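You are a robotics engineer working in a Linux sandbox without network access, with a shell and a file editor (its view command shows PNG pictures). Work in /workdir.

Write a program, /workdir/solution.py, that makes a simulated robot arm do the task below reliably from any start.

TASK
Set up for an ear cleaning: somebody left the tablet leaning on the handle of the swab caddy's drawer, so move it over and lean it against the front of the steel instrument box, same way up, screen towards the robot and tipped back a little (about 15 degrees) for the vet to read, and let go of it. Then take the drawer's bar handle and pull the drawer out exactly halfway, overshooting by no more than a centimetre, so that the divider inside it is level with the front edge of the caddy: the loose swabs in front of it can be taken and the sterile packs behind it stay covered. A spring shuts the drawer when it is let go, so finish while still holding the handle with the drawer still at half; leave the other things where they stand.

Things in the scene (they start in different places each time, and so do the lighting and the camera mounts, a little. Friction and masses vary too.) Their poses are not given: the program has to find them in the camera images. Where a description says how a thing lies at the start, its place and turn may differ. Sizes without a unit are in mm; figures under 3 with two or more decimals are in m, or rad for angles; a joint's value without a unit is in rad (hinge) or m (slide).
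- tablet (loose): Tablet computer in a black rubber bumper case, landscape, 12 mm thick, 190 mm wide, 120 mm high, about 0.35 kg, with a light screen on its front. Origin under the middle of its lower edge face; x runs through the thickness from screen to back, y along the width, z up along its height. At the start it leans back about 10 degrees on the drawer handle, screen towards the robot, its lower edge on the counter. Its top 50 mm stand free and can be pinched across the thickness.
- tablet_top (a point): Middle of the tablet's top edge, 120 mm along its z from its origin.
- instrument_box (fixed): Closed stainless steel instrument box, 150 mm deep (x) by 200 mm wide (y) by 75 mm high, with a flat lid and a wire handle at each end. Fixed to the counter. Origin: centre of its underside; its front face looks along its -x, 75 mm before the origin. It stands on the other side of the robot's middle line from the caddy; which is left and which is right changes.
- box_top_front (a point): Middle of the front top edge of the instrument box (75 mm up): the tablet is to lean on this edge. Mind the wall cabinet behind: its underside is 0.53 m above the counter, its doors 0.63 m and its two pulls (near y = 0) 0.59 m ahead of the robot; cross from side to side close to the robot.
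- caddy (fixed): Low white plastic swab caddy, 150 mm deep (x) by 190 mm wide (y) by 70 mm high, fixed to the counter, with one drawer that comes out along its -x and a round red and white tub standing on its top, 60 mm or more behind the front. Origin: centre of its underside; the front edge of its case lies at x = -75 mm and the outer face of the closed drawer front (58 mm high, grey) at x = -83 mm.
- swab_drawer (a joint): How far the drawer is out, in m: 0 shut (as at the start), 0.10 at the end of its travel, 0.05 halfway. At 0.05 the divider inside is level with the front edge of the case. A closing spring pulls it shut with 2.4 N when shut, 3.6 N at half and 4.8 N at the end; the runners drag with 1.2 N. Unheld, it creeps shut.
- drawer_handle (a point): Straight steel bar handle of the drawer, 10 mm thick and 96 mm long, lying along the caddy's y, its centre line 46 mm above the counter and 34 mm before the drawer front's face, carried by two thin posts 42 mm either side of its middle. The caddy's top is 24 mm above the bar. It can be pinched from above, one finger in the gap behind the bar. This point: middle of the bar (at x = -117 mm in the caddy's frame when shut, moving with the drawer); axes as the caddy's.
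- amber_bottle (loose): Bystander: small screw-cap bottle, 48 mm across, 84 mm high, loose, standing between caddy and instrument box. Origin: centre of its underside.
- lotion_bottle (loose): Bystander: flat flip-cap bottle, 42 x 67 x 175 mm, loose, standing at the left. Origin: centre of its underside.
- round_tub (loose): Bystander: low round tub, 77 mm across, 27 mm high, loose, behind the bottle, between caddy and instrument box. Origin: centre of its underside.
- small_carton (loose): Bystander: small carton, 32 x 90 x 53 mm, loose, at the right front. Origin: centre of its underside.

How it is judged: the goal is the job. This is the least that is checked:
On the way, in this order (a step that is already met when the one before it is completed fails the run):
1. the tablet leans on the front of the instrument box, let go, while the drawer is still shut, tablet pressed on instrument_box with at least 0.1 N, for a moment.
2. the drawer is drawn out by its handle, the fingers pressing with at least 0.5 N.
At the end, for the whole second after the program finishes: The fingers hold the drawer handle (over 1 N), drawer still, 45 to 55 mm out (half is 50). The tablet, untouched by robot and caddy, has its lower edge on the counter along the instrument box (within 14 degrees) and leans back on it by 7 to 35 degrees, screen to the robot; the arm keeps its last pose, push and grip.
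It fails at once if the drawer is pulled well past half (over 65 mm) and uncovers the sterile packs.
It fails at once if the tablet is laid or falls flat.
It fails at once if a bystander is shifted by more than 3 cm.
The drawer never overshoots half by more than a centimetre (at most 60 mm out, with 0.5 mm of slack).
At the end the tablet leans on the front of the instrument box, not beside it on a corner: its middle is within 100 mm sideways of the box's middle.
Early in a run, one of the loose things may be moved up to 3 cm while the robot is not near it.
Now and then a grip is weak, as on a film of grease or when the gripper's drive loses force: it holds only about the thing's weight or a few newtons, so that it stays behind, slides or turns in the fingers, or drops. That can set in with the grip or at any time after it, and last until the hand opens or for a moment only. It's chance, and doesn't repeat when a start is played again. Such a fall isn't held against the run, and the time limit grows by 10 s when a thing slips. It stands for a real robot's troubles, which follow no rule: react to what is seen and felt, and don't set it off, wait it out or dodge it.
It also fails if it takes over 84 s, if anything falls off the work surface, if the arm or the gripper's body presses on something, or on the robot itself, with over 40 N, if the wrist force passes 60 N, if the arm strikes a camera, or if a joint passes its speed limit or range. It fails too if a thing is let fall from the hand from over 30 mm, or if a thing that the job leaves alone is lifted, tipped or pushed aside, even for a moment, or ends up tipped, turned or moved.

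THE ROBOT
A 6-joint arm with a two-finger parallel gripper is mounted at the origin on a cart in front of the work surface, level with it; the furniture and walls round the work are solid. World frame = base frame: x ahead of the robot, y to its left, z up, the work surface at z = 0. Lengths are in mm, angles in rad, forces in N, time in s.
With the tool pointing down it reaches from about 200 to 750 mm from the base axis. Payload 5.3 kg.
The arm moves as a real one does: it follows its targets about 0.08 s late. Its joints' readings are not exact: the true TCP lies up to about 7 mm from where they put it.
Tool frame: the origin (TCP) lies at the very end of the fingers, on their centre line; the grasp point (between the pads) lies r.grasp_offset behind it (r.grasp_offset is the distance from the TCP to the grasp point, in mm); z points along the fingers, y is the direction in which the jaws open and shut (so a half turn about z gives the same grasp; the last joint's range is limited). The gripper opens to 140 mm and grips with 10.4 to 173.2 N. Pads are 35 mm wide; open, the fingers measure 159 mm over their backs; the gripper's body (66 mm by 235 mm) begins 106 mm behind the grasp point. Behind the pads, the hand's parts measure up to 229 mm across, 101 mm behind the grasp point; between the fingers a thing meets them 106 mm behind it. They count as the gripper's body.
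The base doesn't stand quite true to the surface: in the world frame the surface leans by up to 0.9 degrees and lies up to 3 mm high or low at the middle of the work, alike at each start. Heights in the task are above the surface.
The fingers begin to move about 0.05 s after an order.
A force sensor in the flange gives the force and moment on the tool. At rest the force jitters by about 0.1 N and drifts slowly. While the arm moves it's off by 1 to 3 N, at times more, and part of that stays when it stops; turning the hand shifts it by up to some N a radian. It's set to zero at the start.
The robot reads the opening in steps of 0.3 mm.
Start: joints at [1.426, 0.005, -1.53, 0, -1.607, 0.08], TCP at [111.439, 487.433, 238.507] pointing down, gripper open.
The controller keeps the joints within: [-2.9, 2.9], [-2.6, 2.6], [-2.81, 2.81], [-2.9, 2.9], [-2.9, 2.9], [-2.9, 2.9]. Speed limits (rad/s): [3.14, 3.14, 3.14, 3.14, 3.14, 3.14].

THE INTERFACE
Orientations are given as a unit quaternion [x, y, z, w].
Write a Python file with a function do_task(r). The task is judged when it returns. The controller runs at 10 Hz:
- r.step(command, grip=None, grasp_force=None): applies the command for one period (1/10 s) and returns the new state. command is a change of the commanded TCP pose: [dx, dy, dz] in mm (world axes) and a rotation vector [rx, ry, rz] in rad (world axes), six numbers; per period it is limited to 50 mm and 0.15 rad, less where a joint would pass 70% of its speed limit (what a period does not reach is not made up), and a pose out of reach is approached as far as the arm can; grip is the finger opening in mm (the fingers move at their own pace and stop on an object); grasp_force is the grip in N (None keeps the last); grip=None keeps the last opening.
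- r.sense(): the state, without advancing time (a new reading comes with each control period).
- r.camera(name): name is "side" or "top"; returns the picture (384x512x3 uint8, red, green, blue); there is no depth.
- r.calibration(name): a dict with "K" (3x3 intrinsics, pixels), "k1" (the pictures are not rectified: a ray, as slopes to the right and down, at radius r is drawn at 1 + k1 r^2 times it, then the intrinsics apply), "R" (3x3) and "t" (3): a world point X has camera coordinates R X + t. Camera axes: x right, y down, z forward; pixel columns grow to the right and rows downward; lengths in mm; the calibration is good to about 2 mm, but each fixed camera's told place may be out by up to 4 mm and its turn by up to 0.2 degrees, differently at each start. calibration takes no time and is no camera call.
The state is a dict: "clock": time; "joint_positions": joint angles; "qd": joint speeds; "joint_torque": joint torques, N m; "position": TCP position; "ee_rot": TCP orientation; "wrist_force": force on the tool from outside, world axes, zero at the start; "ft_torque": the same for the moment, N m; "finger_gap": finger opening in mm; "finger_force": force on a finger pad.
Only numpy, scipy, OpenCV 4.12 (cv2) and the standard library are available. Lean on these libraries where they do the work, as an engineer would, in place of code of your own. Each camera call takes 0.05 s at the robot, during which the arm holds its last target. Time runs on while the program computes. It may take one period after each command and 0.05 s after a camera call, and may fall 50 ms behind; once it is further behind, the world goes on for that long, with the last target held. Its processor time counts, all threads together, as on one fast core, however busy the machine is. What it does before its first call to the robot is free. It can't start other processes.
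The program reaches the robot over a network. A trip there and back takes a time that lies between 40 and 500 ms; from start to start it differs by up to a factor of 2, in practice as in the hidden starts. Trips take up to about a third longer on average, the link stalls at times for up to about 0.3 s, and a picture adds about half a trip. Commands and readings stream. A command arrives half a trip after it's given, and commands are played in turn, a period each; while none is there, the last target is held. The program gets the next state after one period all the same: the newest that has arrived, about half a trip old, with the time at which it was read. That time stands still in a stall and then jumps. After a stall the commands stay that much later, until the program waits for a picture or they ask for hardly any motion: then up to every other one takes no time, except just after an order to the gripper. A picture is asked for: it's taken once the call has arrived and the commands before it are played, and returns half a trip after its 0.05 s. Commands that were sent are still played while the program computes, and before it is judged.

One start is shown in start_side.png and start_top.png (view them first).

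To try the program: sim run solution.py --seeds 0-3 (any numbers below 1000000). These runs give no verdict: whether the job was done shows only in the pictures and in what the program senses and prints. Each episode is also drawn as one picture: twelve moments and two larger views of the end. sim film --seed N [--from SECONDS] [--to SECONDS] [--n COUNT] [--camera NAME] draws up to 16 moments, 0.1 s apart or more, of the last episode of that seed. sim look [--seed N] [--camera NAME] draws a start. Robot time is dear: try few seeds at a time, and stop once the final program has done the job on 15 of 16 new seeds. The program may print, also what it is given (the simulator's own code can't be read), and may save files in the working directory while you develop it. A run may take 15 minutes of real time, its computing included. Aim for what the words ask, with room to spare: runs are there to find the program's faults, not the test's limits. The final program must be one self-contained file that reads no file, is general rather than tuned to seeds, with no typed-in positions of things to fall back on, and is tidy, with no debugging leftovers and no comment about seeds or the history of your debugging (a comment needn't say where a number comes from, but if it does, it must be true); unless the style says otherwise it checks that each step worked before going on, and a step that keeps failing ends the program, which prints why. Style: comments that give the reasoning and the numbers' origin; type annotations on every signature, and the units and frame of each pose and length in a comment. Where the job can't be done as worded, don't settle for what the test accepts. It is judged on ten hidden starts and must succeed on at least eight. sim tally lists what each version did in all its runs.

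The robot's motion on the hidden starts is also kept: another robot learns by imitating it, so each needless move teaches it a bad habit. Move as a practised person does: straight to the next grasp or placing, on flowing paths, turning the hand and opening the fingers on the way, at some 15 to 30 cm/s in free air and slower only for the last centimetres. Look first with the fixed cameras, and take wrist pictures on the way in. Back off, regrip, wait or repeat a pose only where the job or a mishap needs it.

View /workdir/start_side.png

View /workdir/start_top.png

```bash
cd /workdir; ls -la; sim --help; sim run --help; sim film --help; sim look --help; python3 -V; nproc
```

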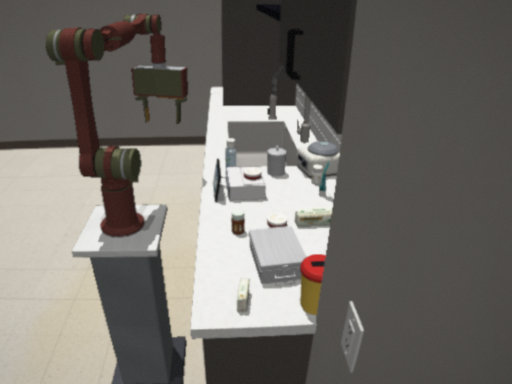

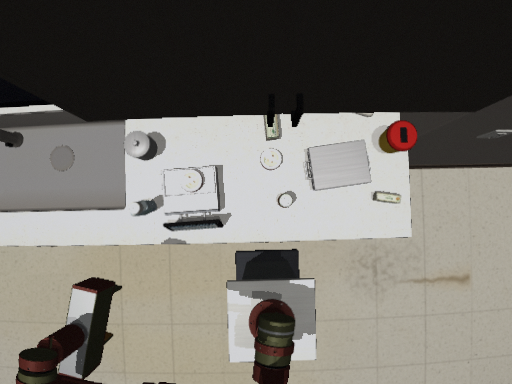

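```text
total 488
drwxr-xr-x  3 agent agent   4096 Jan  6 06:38 .
drwxr-xr-x 23 root  root    4096 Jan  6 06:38 ..
drwxr-xr-x  2 agent agent   4096 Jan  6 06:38 pics
-rw-r--r--  1 agent agent 238157 Jan  1  1970 start_side.png
-rw-r--r--  1 agent agent 245385 Jan  1  1970 start_top.png
usage: sim [-h] {run,look,film,tally} ...

positional arguments:
  {run,look,film,tally}

options:
  -h, --help            show this help message and exit
usage: sim run [-h] [--seeds SEEDS] [--film] program

positional arguments:
  program

options:
  -h, --help     show this help message and exit
  --seeds SEEDS
  --film
usage: sim film [-h] [--seed SEED] [--from START] [--to STOP] [--n N]
                [--camera CAMERA]

options:
  -h, --help       show this help message and exit
  --seed SEED
  --from START
  --to STOP
  --n N
  --camera CAMERA
usage: sim look [-h] [--seed SEED] [--camera CAMERA]

options:
  -h, --help       show this help message and exit
  --seed SEED
  --camera CAMERA
Python 3.13.15
4
```

```bash
cd /workdir; mkdir -p data; cat > grab.py <<'E'
import numpy as np, pickle, time, os
def do_task(r):
    s=r.sense()
    d={'s':s}
    for n in ('top','side'):
        d[n]=r.camera(n); d[n+'_cal']=r.calibration(n)
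        print(r.sense()['clock'])
    d['top2']=r.camera('top');d['side2']=r.camera('side')
    k=len(os.listdir('/workdir/data'))
    pickle.dump(d,open(f'/workdir/data/g{k}.pkl','wb'))
    print(k,s,r.grasp_offset,d['top_cal'],d['side_cal'],[a for a in dir(r) if a[0]!='_'])
E
sim run grab.py --seeds 0-1; ls data pics; sim look --seed 2; sim tally
```

```text
seed 0: ran (2.84 s)
  peaks (forces smoothed over 0.04 s; joint_speed as a share of its limit): {'wrist_N': 0.06, 'joint_speed': 0.0}
  printed:
    0.275
    0.6583
    1 {'clock': 0.0, 'joint_positions': array([ 1.42618820e+00,  5.59689641e-03, -1.53023237e+00,  1.61033216e-04,
           -1.60670076e+00,  8.01810176e-02]), 'qd': array([ 1.24037716e-04, -3.92435589e-04, -3.53218554e-04, -5.63998608e-05,
           -1.26850191e-03, -2.16740531e-05]), 'joint_torque': array([ 2.42988838e-01, -2.86448336e+01,  2.83642554e+01, -2.10008515e+00,
            9.74817315e-03,  3.66273590e-03]), 'position': array([111.33799521, 487.18013609, 238.03694972]), 'ee_rot': array([ 7.81951077e-01,  6.23339624e-01, -3.96949614e-04,  2.61864270e-04]), 'wrist_force': array([0., 0., 0.]), 'ft_torque': array([-5.60447903e-05, -7.88568104e-04,  4.77013047e-04]), 'finger_force': 0.0, 'finger_gap': 140.4} 11.5 {'K': array([[398.29600898,   0.        , 258.46889174],
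           [  0.        , 398.29600898, 190.32385861],
           [  0.        ,   0.        ,   1.        ]]), 'k1': -0.1262221648189554, 'R': array([[ 0.00410132, -0.99999063,  0.00138724],
           [-0.99829628, -0.00417511, -0.0581988 ],
           [ 0.05820405, -0.00114618, -0.99830405]]), 't': array([  36.1867565 ,  485.63157699, 1380.28903707])} {'K': array([[390.79531674,   0.        , 251.76819245],
           [  0.        , 390.79531674, 198.87170161],
           [  0.        ,   0.        ,   1.        ]]), 'k1': -0.13718668655321964, 'R': array([[ 0.99608718, -0.08767199, -0.01113358],
           [-0.05102936, -0.46771321, -0.88240601],
           [ 0.07215497,  0.87952145, -0.47035698]]), 't': array([-459.52976961,  115.100076  , 1455.87242757])} ['MotionError', 'calibration', 'camera', 'grasp_offset', 'sense', 'step']
seed 1: ran (2.6 s)
  peaks (forces smoothed over 0.04 s; joint_speed as a share of its limit): {'wrist_N': 0.06, 'joint_speed': 0.0}
  printed:
    0.2333
    0.5583
    0 {'clock': 0.0, 'joint_positions': array([ 1.42619707e+00,  5.60501881e-03, -1.53024473e+00,  1.52211190e-04,
           -1.60669826e+00,  8.02044603e-02]), 'qd': array([-3.35233565e-04, -6.86813665e-05, -2.55263907e-04,  1.92369870e-04,
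            9.50670841e-06,  5.57820833e-04]), 'joint_torque': array([ 2.44954941e-01, -2.86567226e+01,  2.83687427e+01, -2.09873870e+00,
            1.97669989e-02,  8.47915172e-03]), 'position': array([111.33682226, 487.17647704, 238.02725588]), 'ee_rot': array([ 7.81955716e-01,  6.23333798e-01, -4.00488067e-04,  2.71235035e-04]), 'wrist_force': array([0., 0., 0.]), 'ft_torque': array([0.00913995, 0.00609295, 0.00344403]), 'finger_force': 0.0, 'finger_gap': 140.4} 11.5 {'K': array([[398.29600898,   0.        , 258.46889174],
           [  0.        , 398.29600898, 190.32385861],
           [  0.        ,   0.        ,   1.        ]]), 'k1': -0.1262221648189554, 'R': array([[-0.01944679, -0.99978675,  0.00694811],
           [-0.99925086,  0.01920286, -0.03360024],
           [ 0.03345965, -0.00759632, -0.9994112 ]]), 't': array([  26.50185942,  452.89181844, 1389.06542225])} {'K': array([[390.79531674,   0.        , 251.76819245],
           [  0.        , 390.79531674, 198.87170161],
           [  0.        ,   0.        ,   1.        ]]), 'k1': -0.13718668655321964, 'R': array([[ 0.99751717, -0.07041286, -0.00123348],
           [-0.03599171, -0.4946721 , -0.8683341 ],
           [ 0.06053172,  0.86622257, -0.4959782 ]]), 't': array([-462.81562659,   87.81453409, 1469.11709761])} ['MotionError', 'calibration', 'camera', 'grasp_offset', 'sense', 'step']
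2 run
data:
g0.pkl
g1.pkl

pics:
picture: /workdir/pics/look_1.png
version 1, grab.py: 2 runs, on seeds 0-1; peak wrist force 0 N, highest fall 0 mm, largest shift of a thing to be left alone 0 mm
The program as it stands hasn't run.
```

```bash
cd /workdir; sed -i 's/^    k=len.*/    k=int(abs(d["top_cal"]["t"][0])*1000)/; s/^    print(k,s.*/    print(k)/; /clock/d' grab.py; mv data/g1.pkl data/s0.pkl; mv data/g0.pkl data/s1.pkl; sim run grab.py --seeds 2-11 > o.txt; python3 - <<'E'
import re,os
t=open('o.txt').read()
for s,k in re.findall(r'seed (\d+):.*?printed:\s+(\d+)',t,re.S): os.rename(f'data/g{k}.pkl',f'data/s{s}.pkl')
E
ls data; cat > view.py <<'E'
import pickle,cv2,numpy as np
for cam,(x0,y0,x1,y1) in (('top',(110,90,430,270)),('side',(170,120,370,330))):
  for b in range(2):
    ims=[]
    for s in range(b*6,b*6+6):
        d=pickle.load(open(f'data/s{s}.pkl','rb'))
        ims.append(cv2.resize(d[cam][y0:y1,x0:x1,::-1],None,fx=3,fy=3,interpolation=cv2.INTER_CUBIC))
    n=2 if cam=='top' else 3
    cv2.imwrite(f'pics/{cam}{b}.png',np.vstack([np.hstack(ims[i:i+n]) for i in range(0,6,n)]))
E
python3 view.py
```

View /workdir/pics/top0.png

View /workdir/pics/side0.png

View /workdir/pics/top1.png

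View /workdir/pics/side1.png

```text
s0.pkl
s1.pkl
s10.pkl
s11.pkl
s2.pkl
s3.pkl
s4.pkl
s5.pkl
s6.pkl
s7.pkl
s8.pkl
s9.pkl
```

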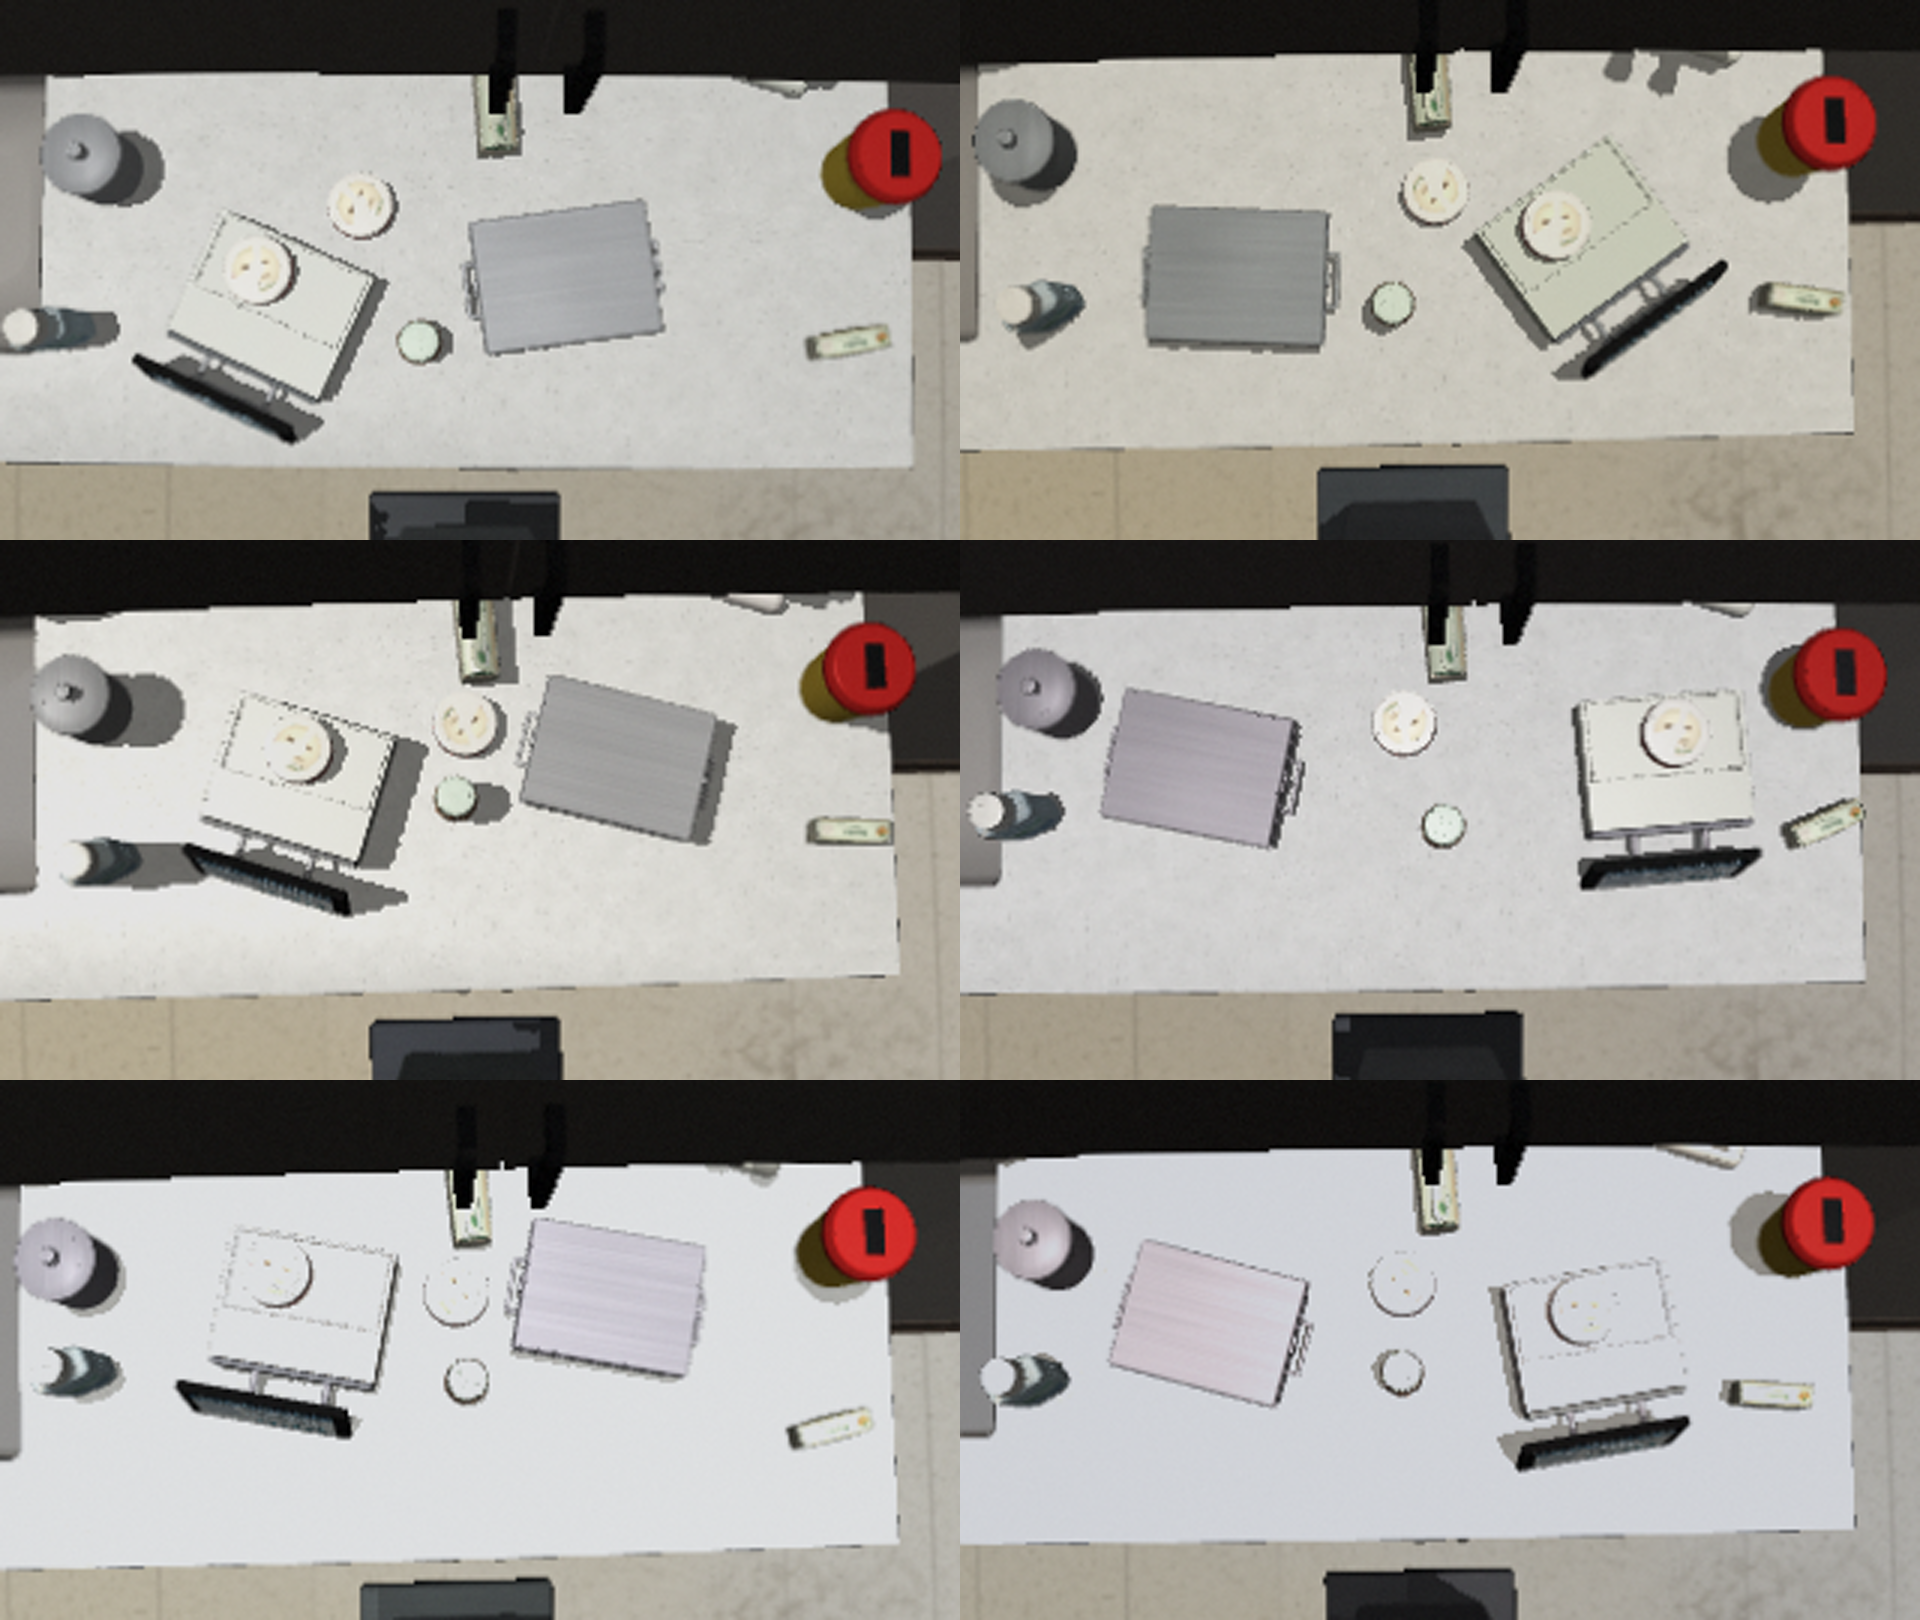

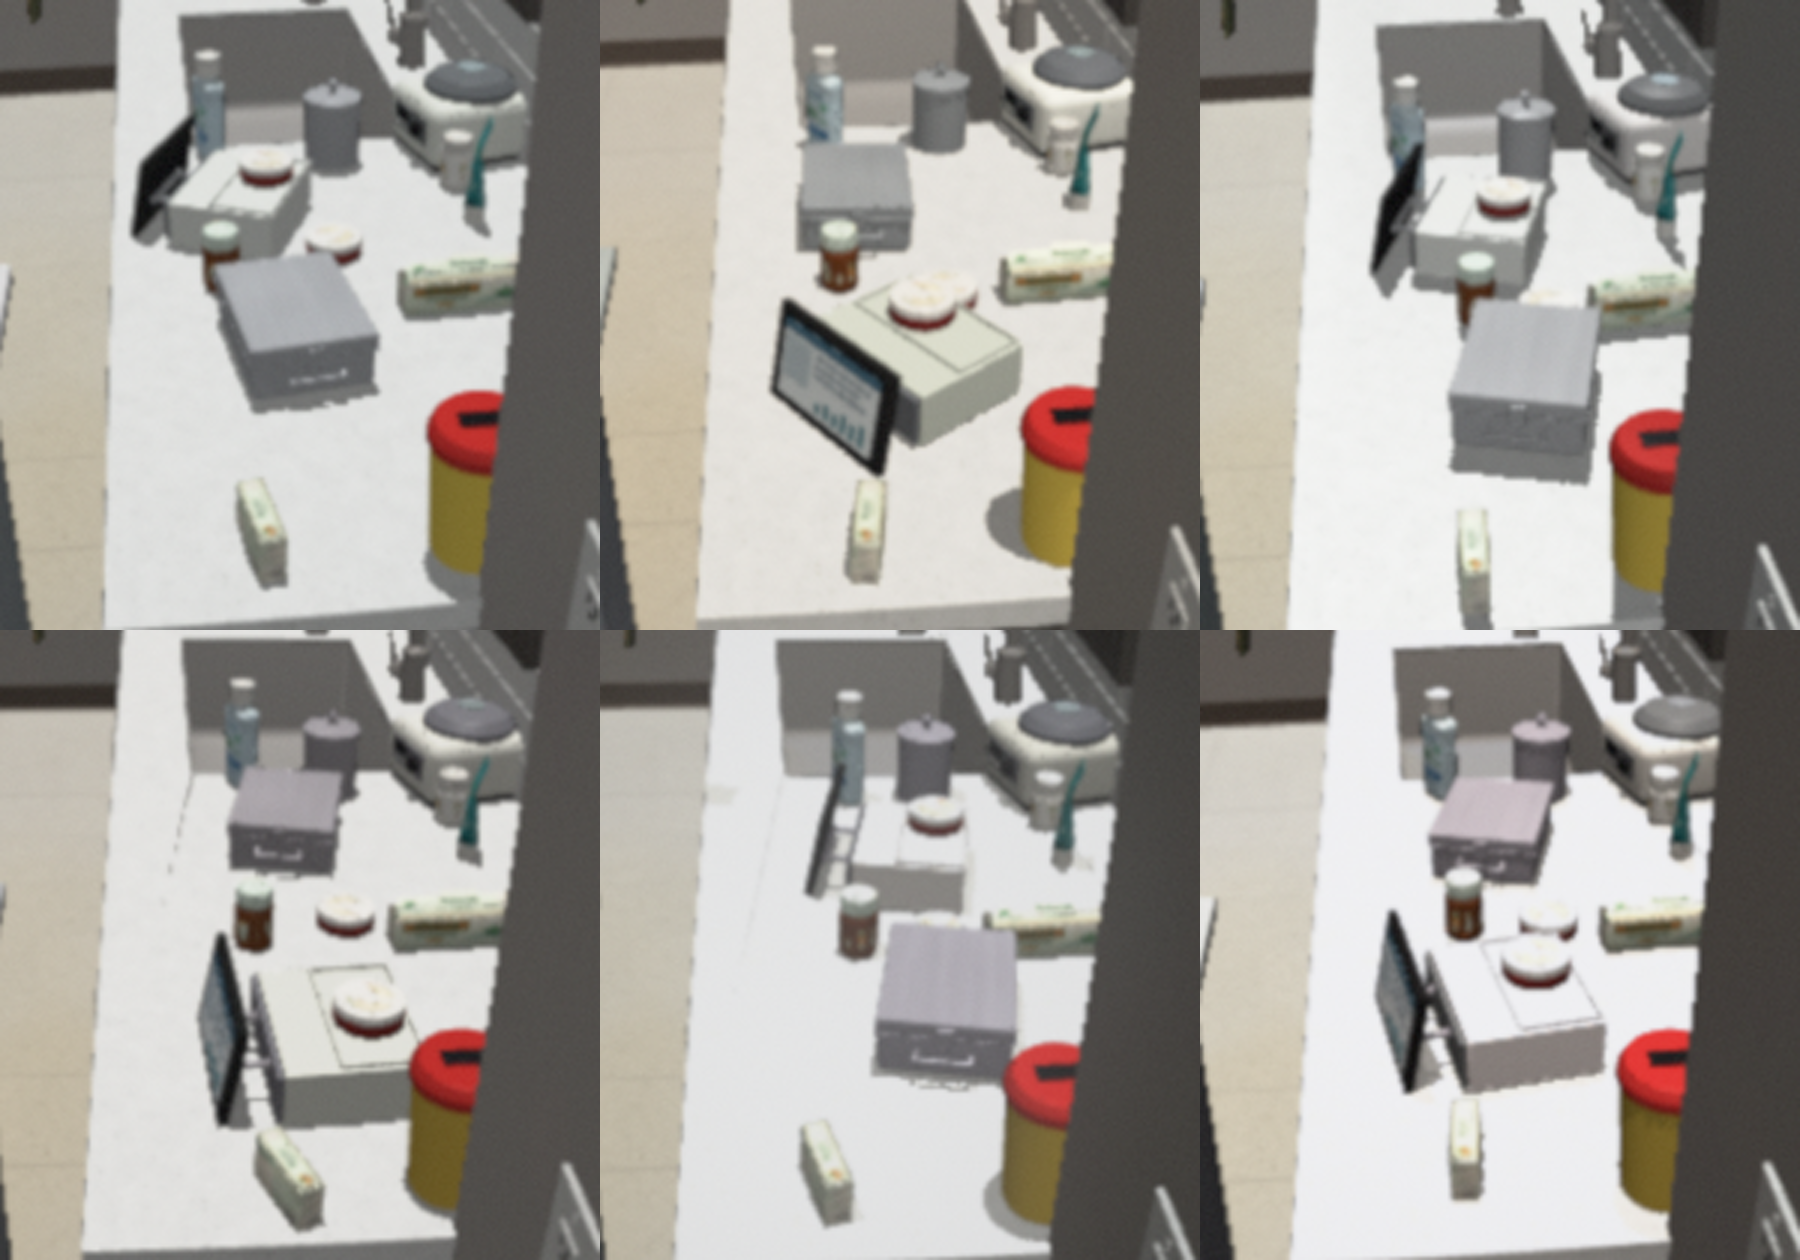

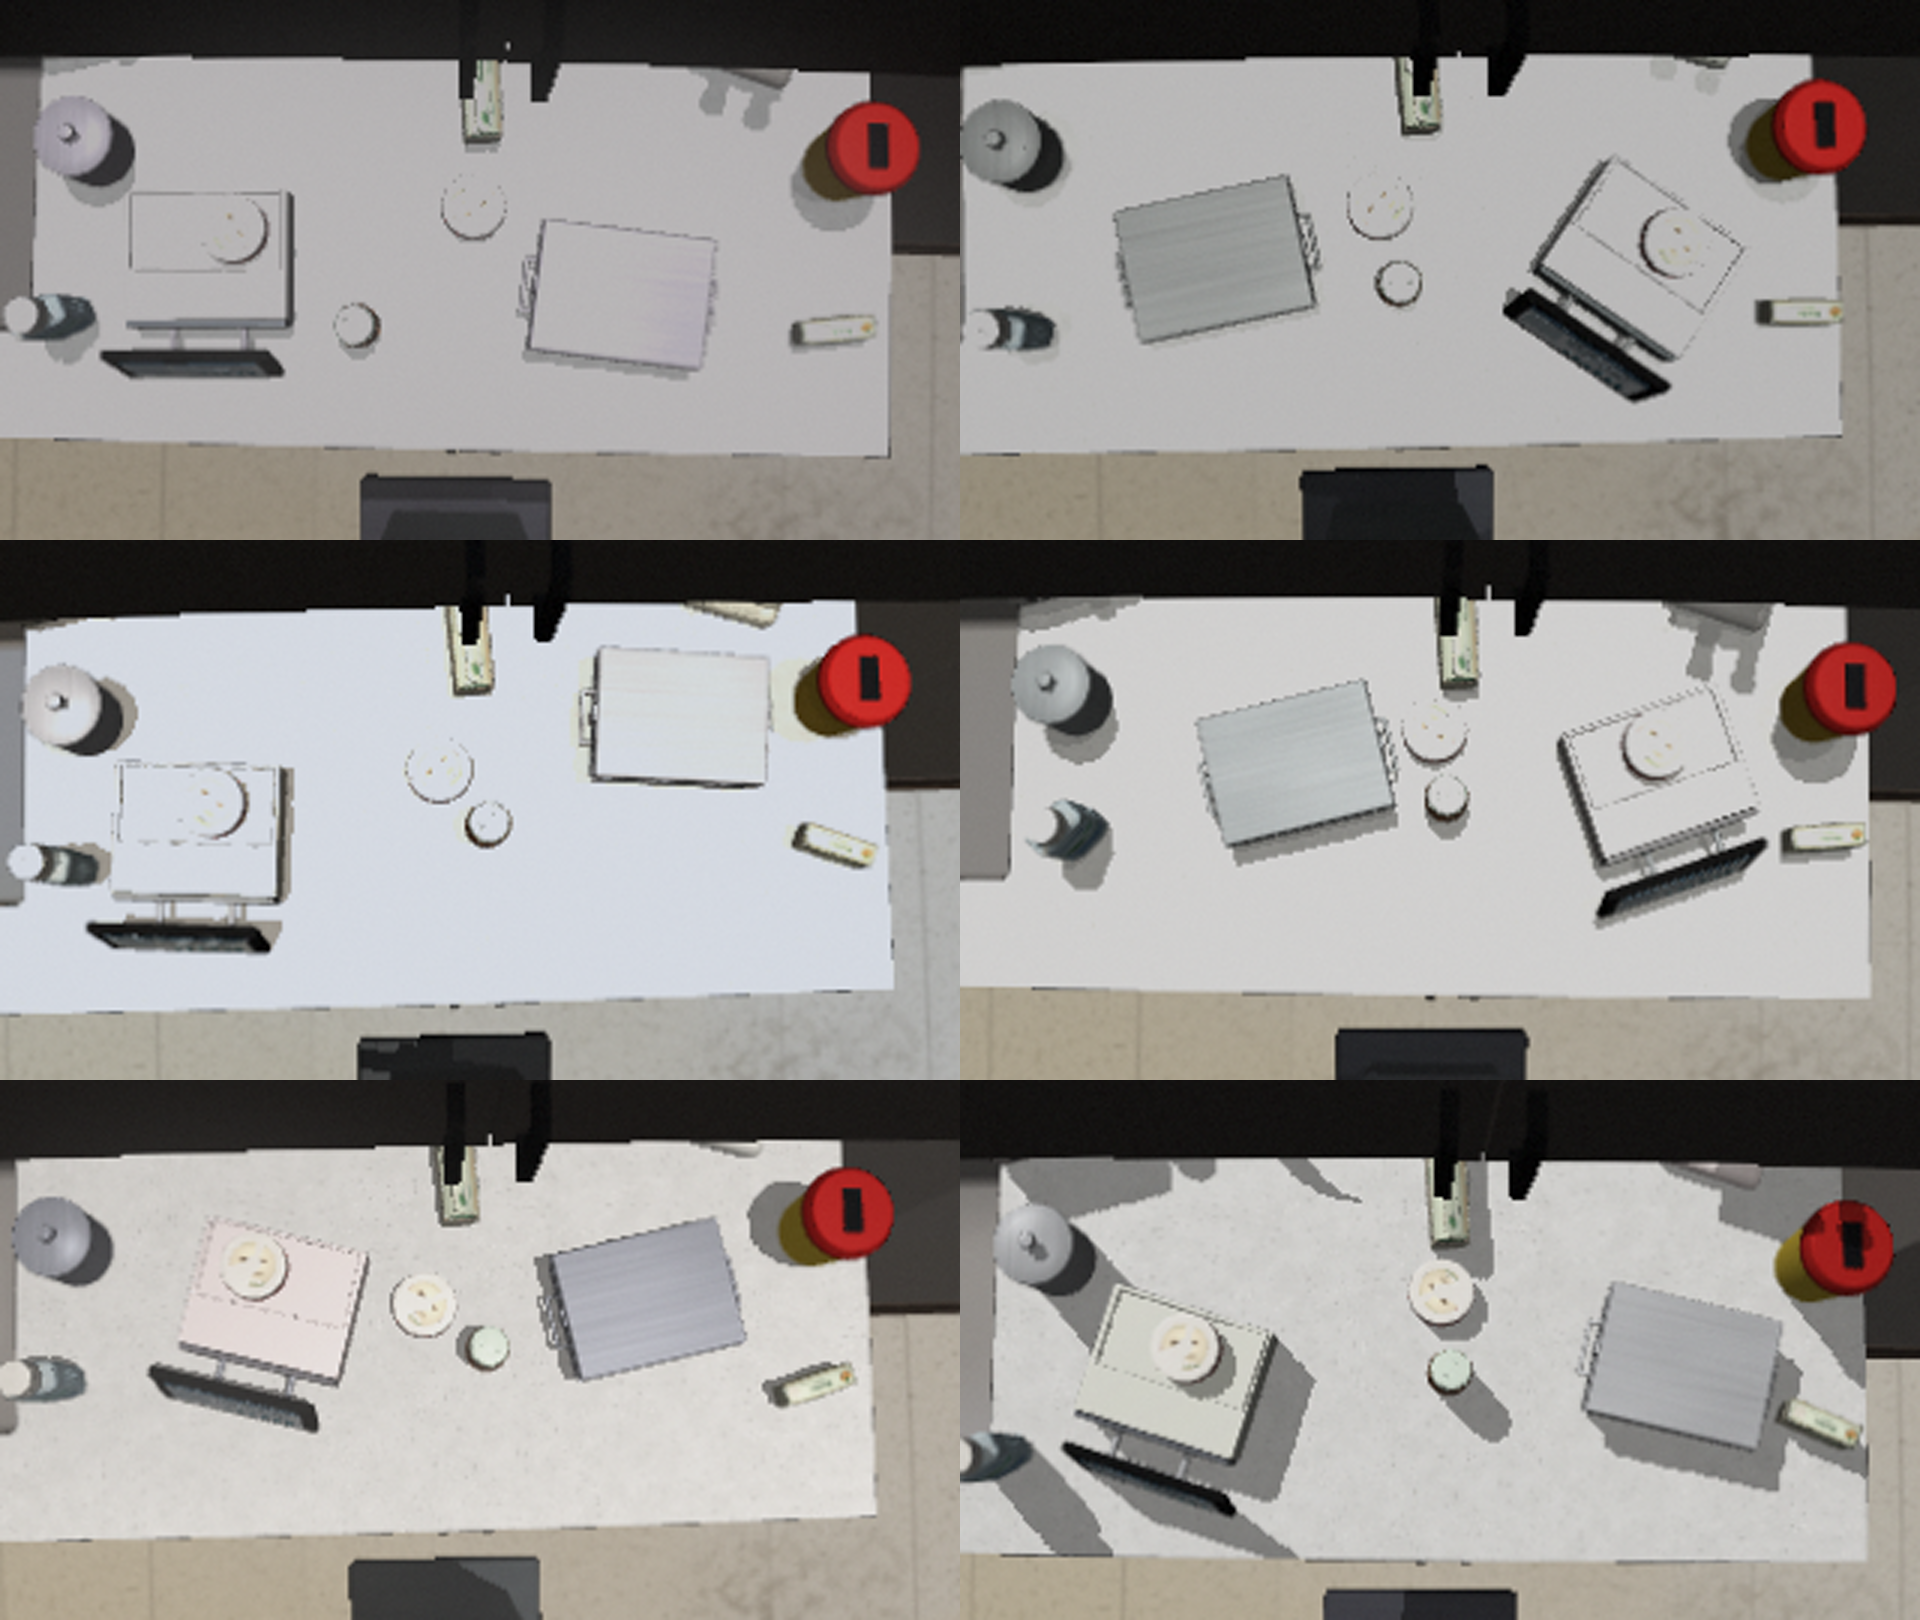

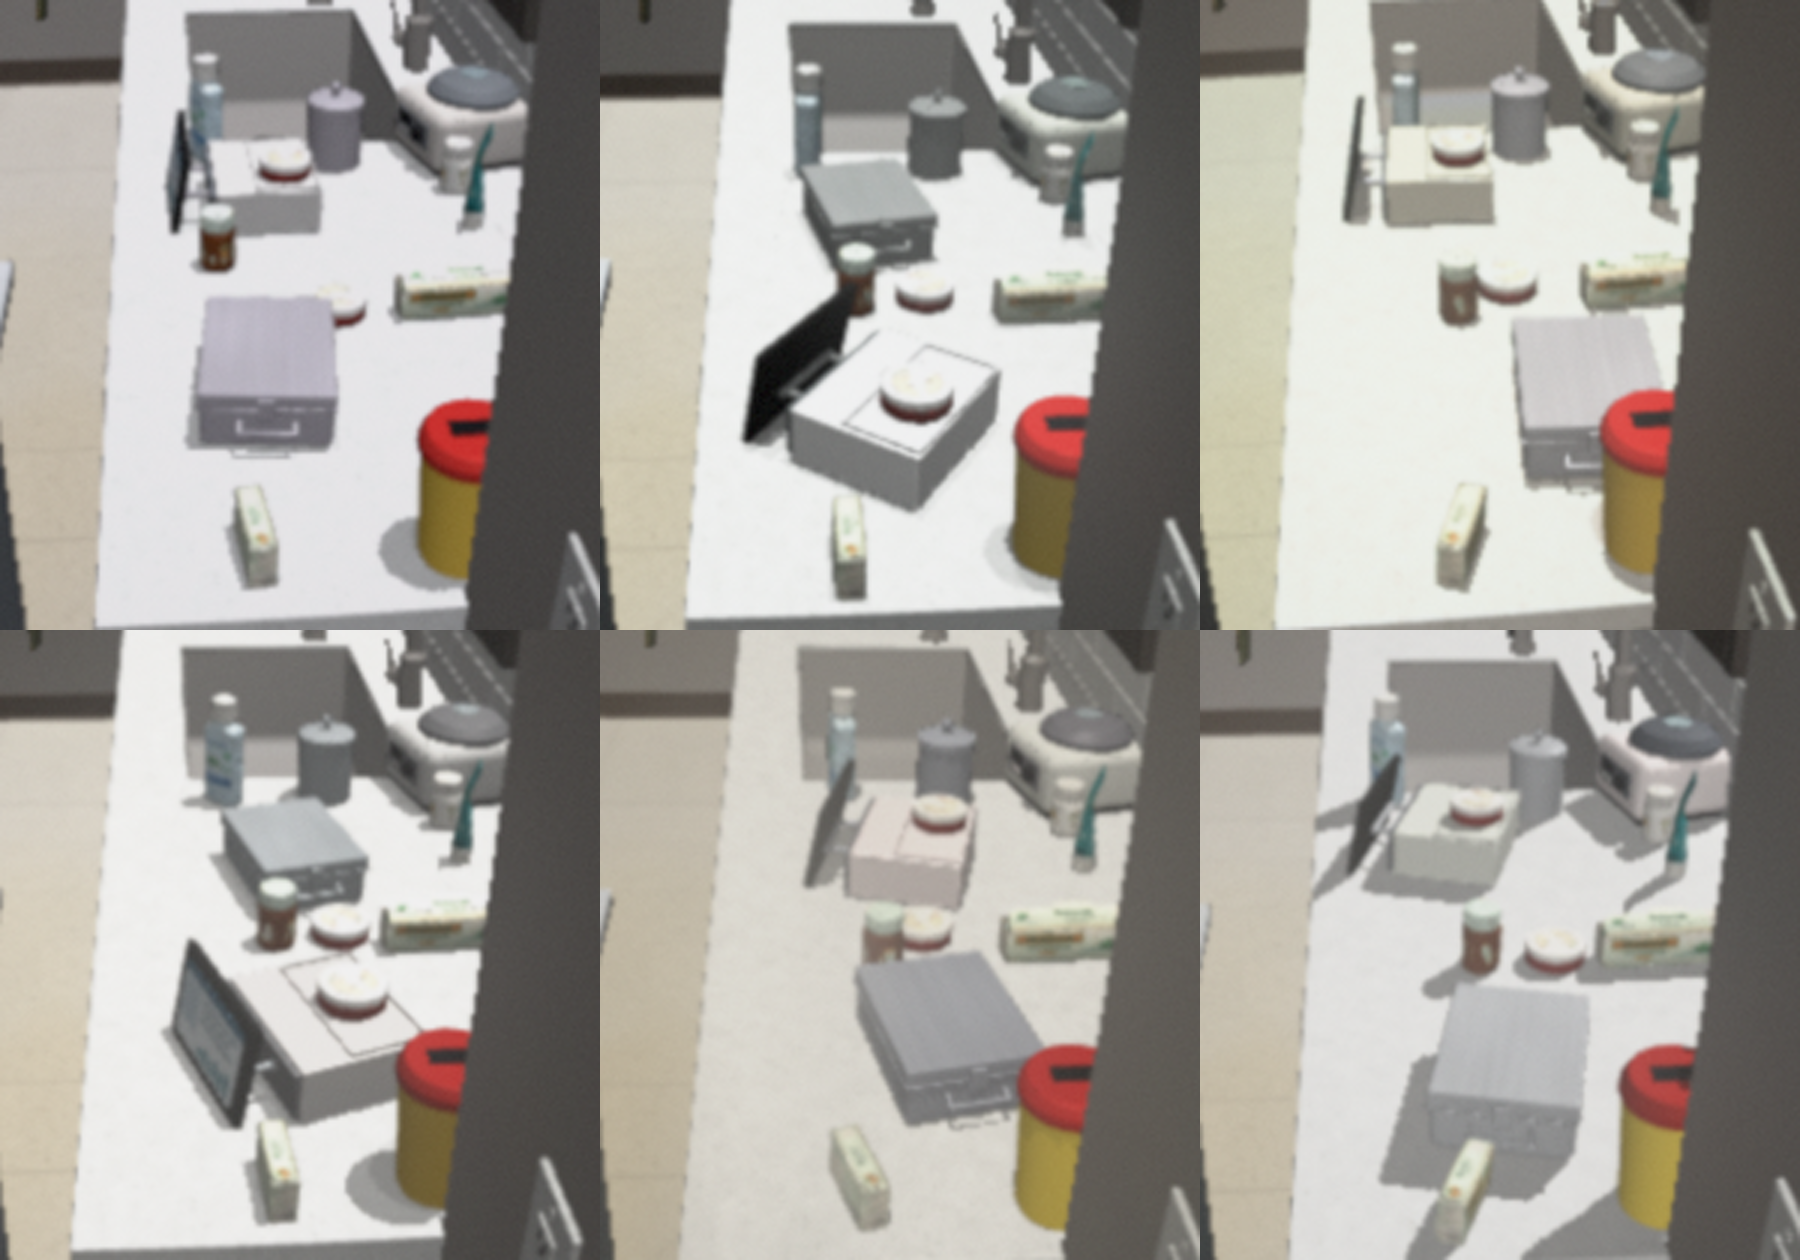

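```bash
cd /workdir; cat > v2.py <<'E'
import pickle,cv2,numpy as np
def L(s): return pickle.load(open(f'data/s{s}.pkl','rb'))
def crop(im,x,y,w=90,h=80,f=7): return cv2.resize(im[y:y+h,x:x+w,::-1],None,fx=f,fy=f,interpolation=cv2.INTER_NEAREST)
a=[crop(L(6)['top'],275,145),crop(L(8)['top'],295,110),crop(L(11)['top'],305,145)]
b=[crop(L(6)['top'],135,145),crop(L(3)['top'],300,135),crop(L(10)['top'],155,130)]
c=[crop(L(10)['side'],220,155),crop(L(3)['side'],230,210),crop(L(8)['side'],260,215)]
cv2.imwrite('pics/z.png',np.vstack([np.hstack(a),np.hstack(b),np.hstack(c)]))
for s in range(12):
    d=L(s)
    print(s,[np.round(-d[c]['R'].T@d[c]['t']) for c in ('top_cal','side_cal')],np.std(d['top'].astype(float)-d['top2'])/1.414, d['s']['position'])
E
python3 v2.py
```

View /workdir/pics/z.png

```text
0 [array([ 404.,   40., 1406.]), array([  359., -1267.,   781.])] 0.9827279353404772 [111.33799521 487.18013609 238.03694972]
1 [array([ 407.,   28., 1403.]), array([  376., -1262.,   804.])] 1.0362545659865046 [111.33682226 487.17647704 238.02725588]
2 [array([ 391.,   22., 1430.]), array([  380., -1268.,   799.])] 1.0557901355241617 [111.3273628  487.17653881 238.029498  ]
3 [array([ 406.,   21., 1425.]), array([  358., -1271.,   795.])] 1.003356952401736 [111.33278884 487.18109017 238.02594881]
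4 [array([ 408.,   27., 1401.]), array([  365., -1260.,   805.])] 1.0103796388406177 [111.33013309 487.17968859 238.02788368]
5 [array([ 382.,   27., 1430.]), array([  388., -1272.,   789.])] 1.065094639105515 [111.33792945 487.17849553 238.03254993]
6 [array([ 391.,    8., 1430.]), array([  362., -1274.,   804.])] 1.0822094048288082 [111.33945456 487.1706408  238.03259134]
7 [array([ 408.,   38., 1400.]), array([  361., -1287.,   774.])] 1.144810765295193 [111.34419468 487.17540082 238.02680971]
8 [array([ 381.,   35., 1420.]), array([  387., -1258.,   797.])] 1.0248275452128501 [111.33064738 487.17463357 238.02169208]
9 [array([ 378.,   21., 1426.]), array([  378., -1287.,   789.])] 1.0533847390673 [111.32140398 487.18023885 238.03946271]
10 [array([ 394.,   25., 1433.]), array([  373., -1248.,   780.])] 0.9512785875832122 [111.33149634 487.17936581 238.02231028]
11 [array([ 384.,   26., 1400.]), array([  363., -1269.,   784.])] 1.0406836081504516 [111.33773934 487.17391842 238.02379182]
```

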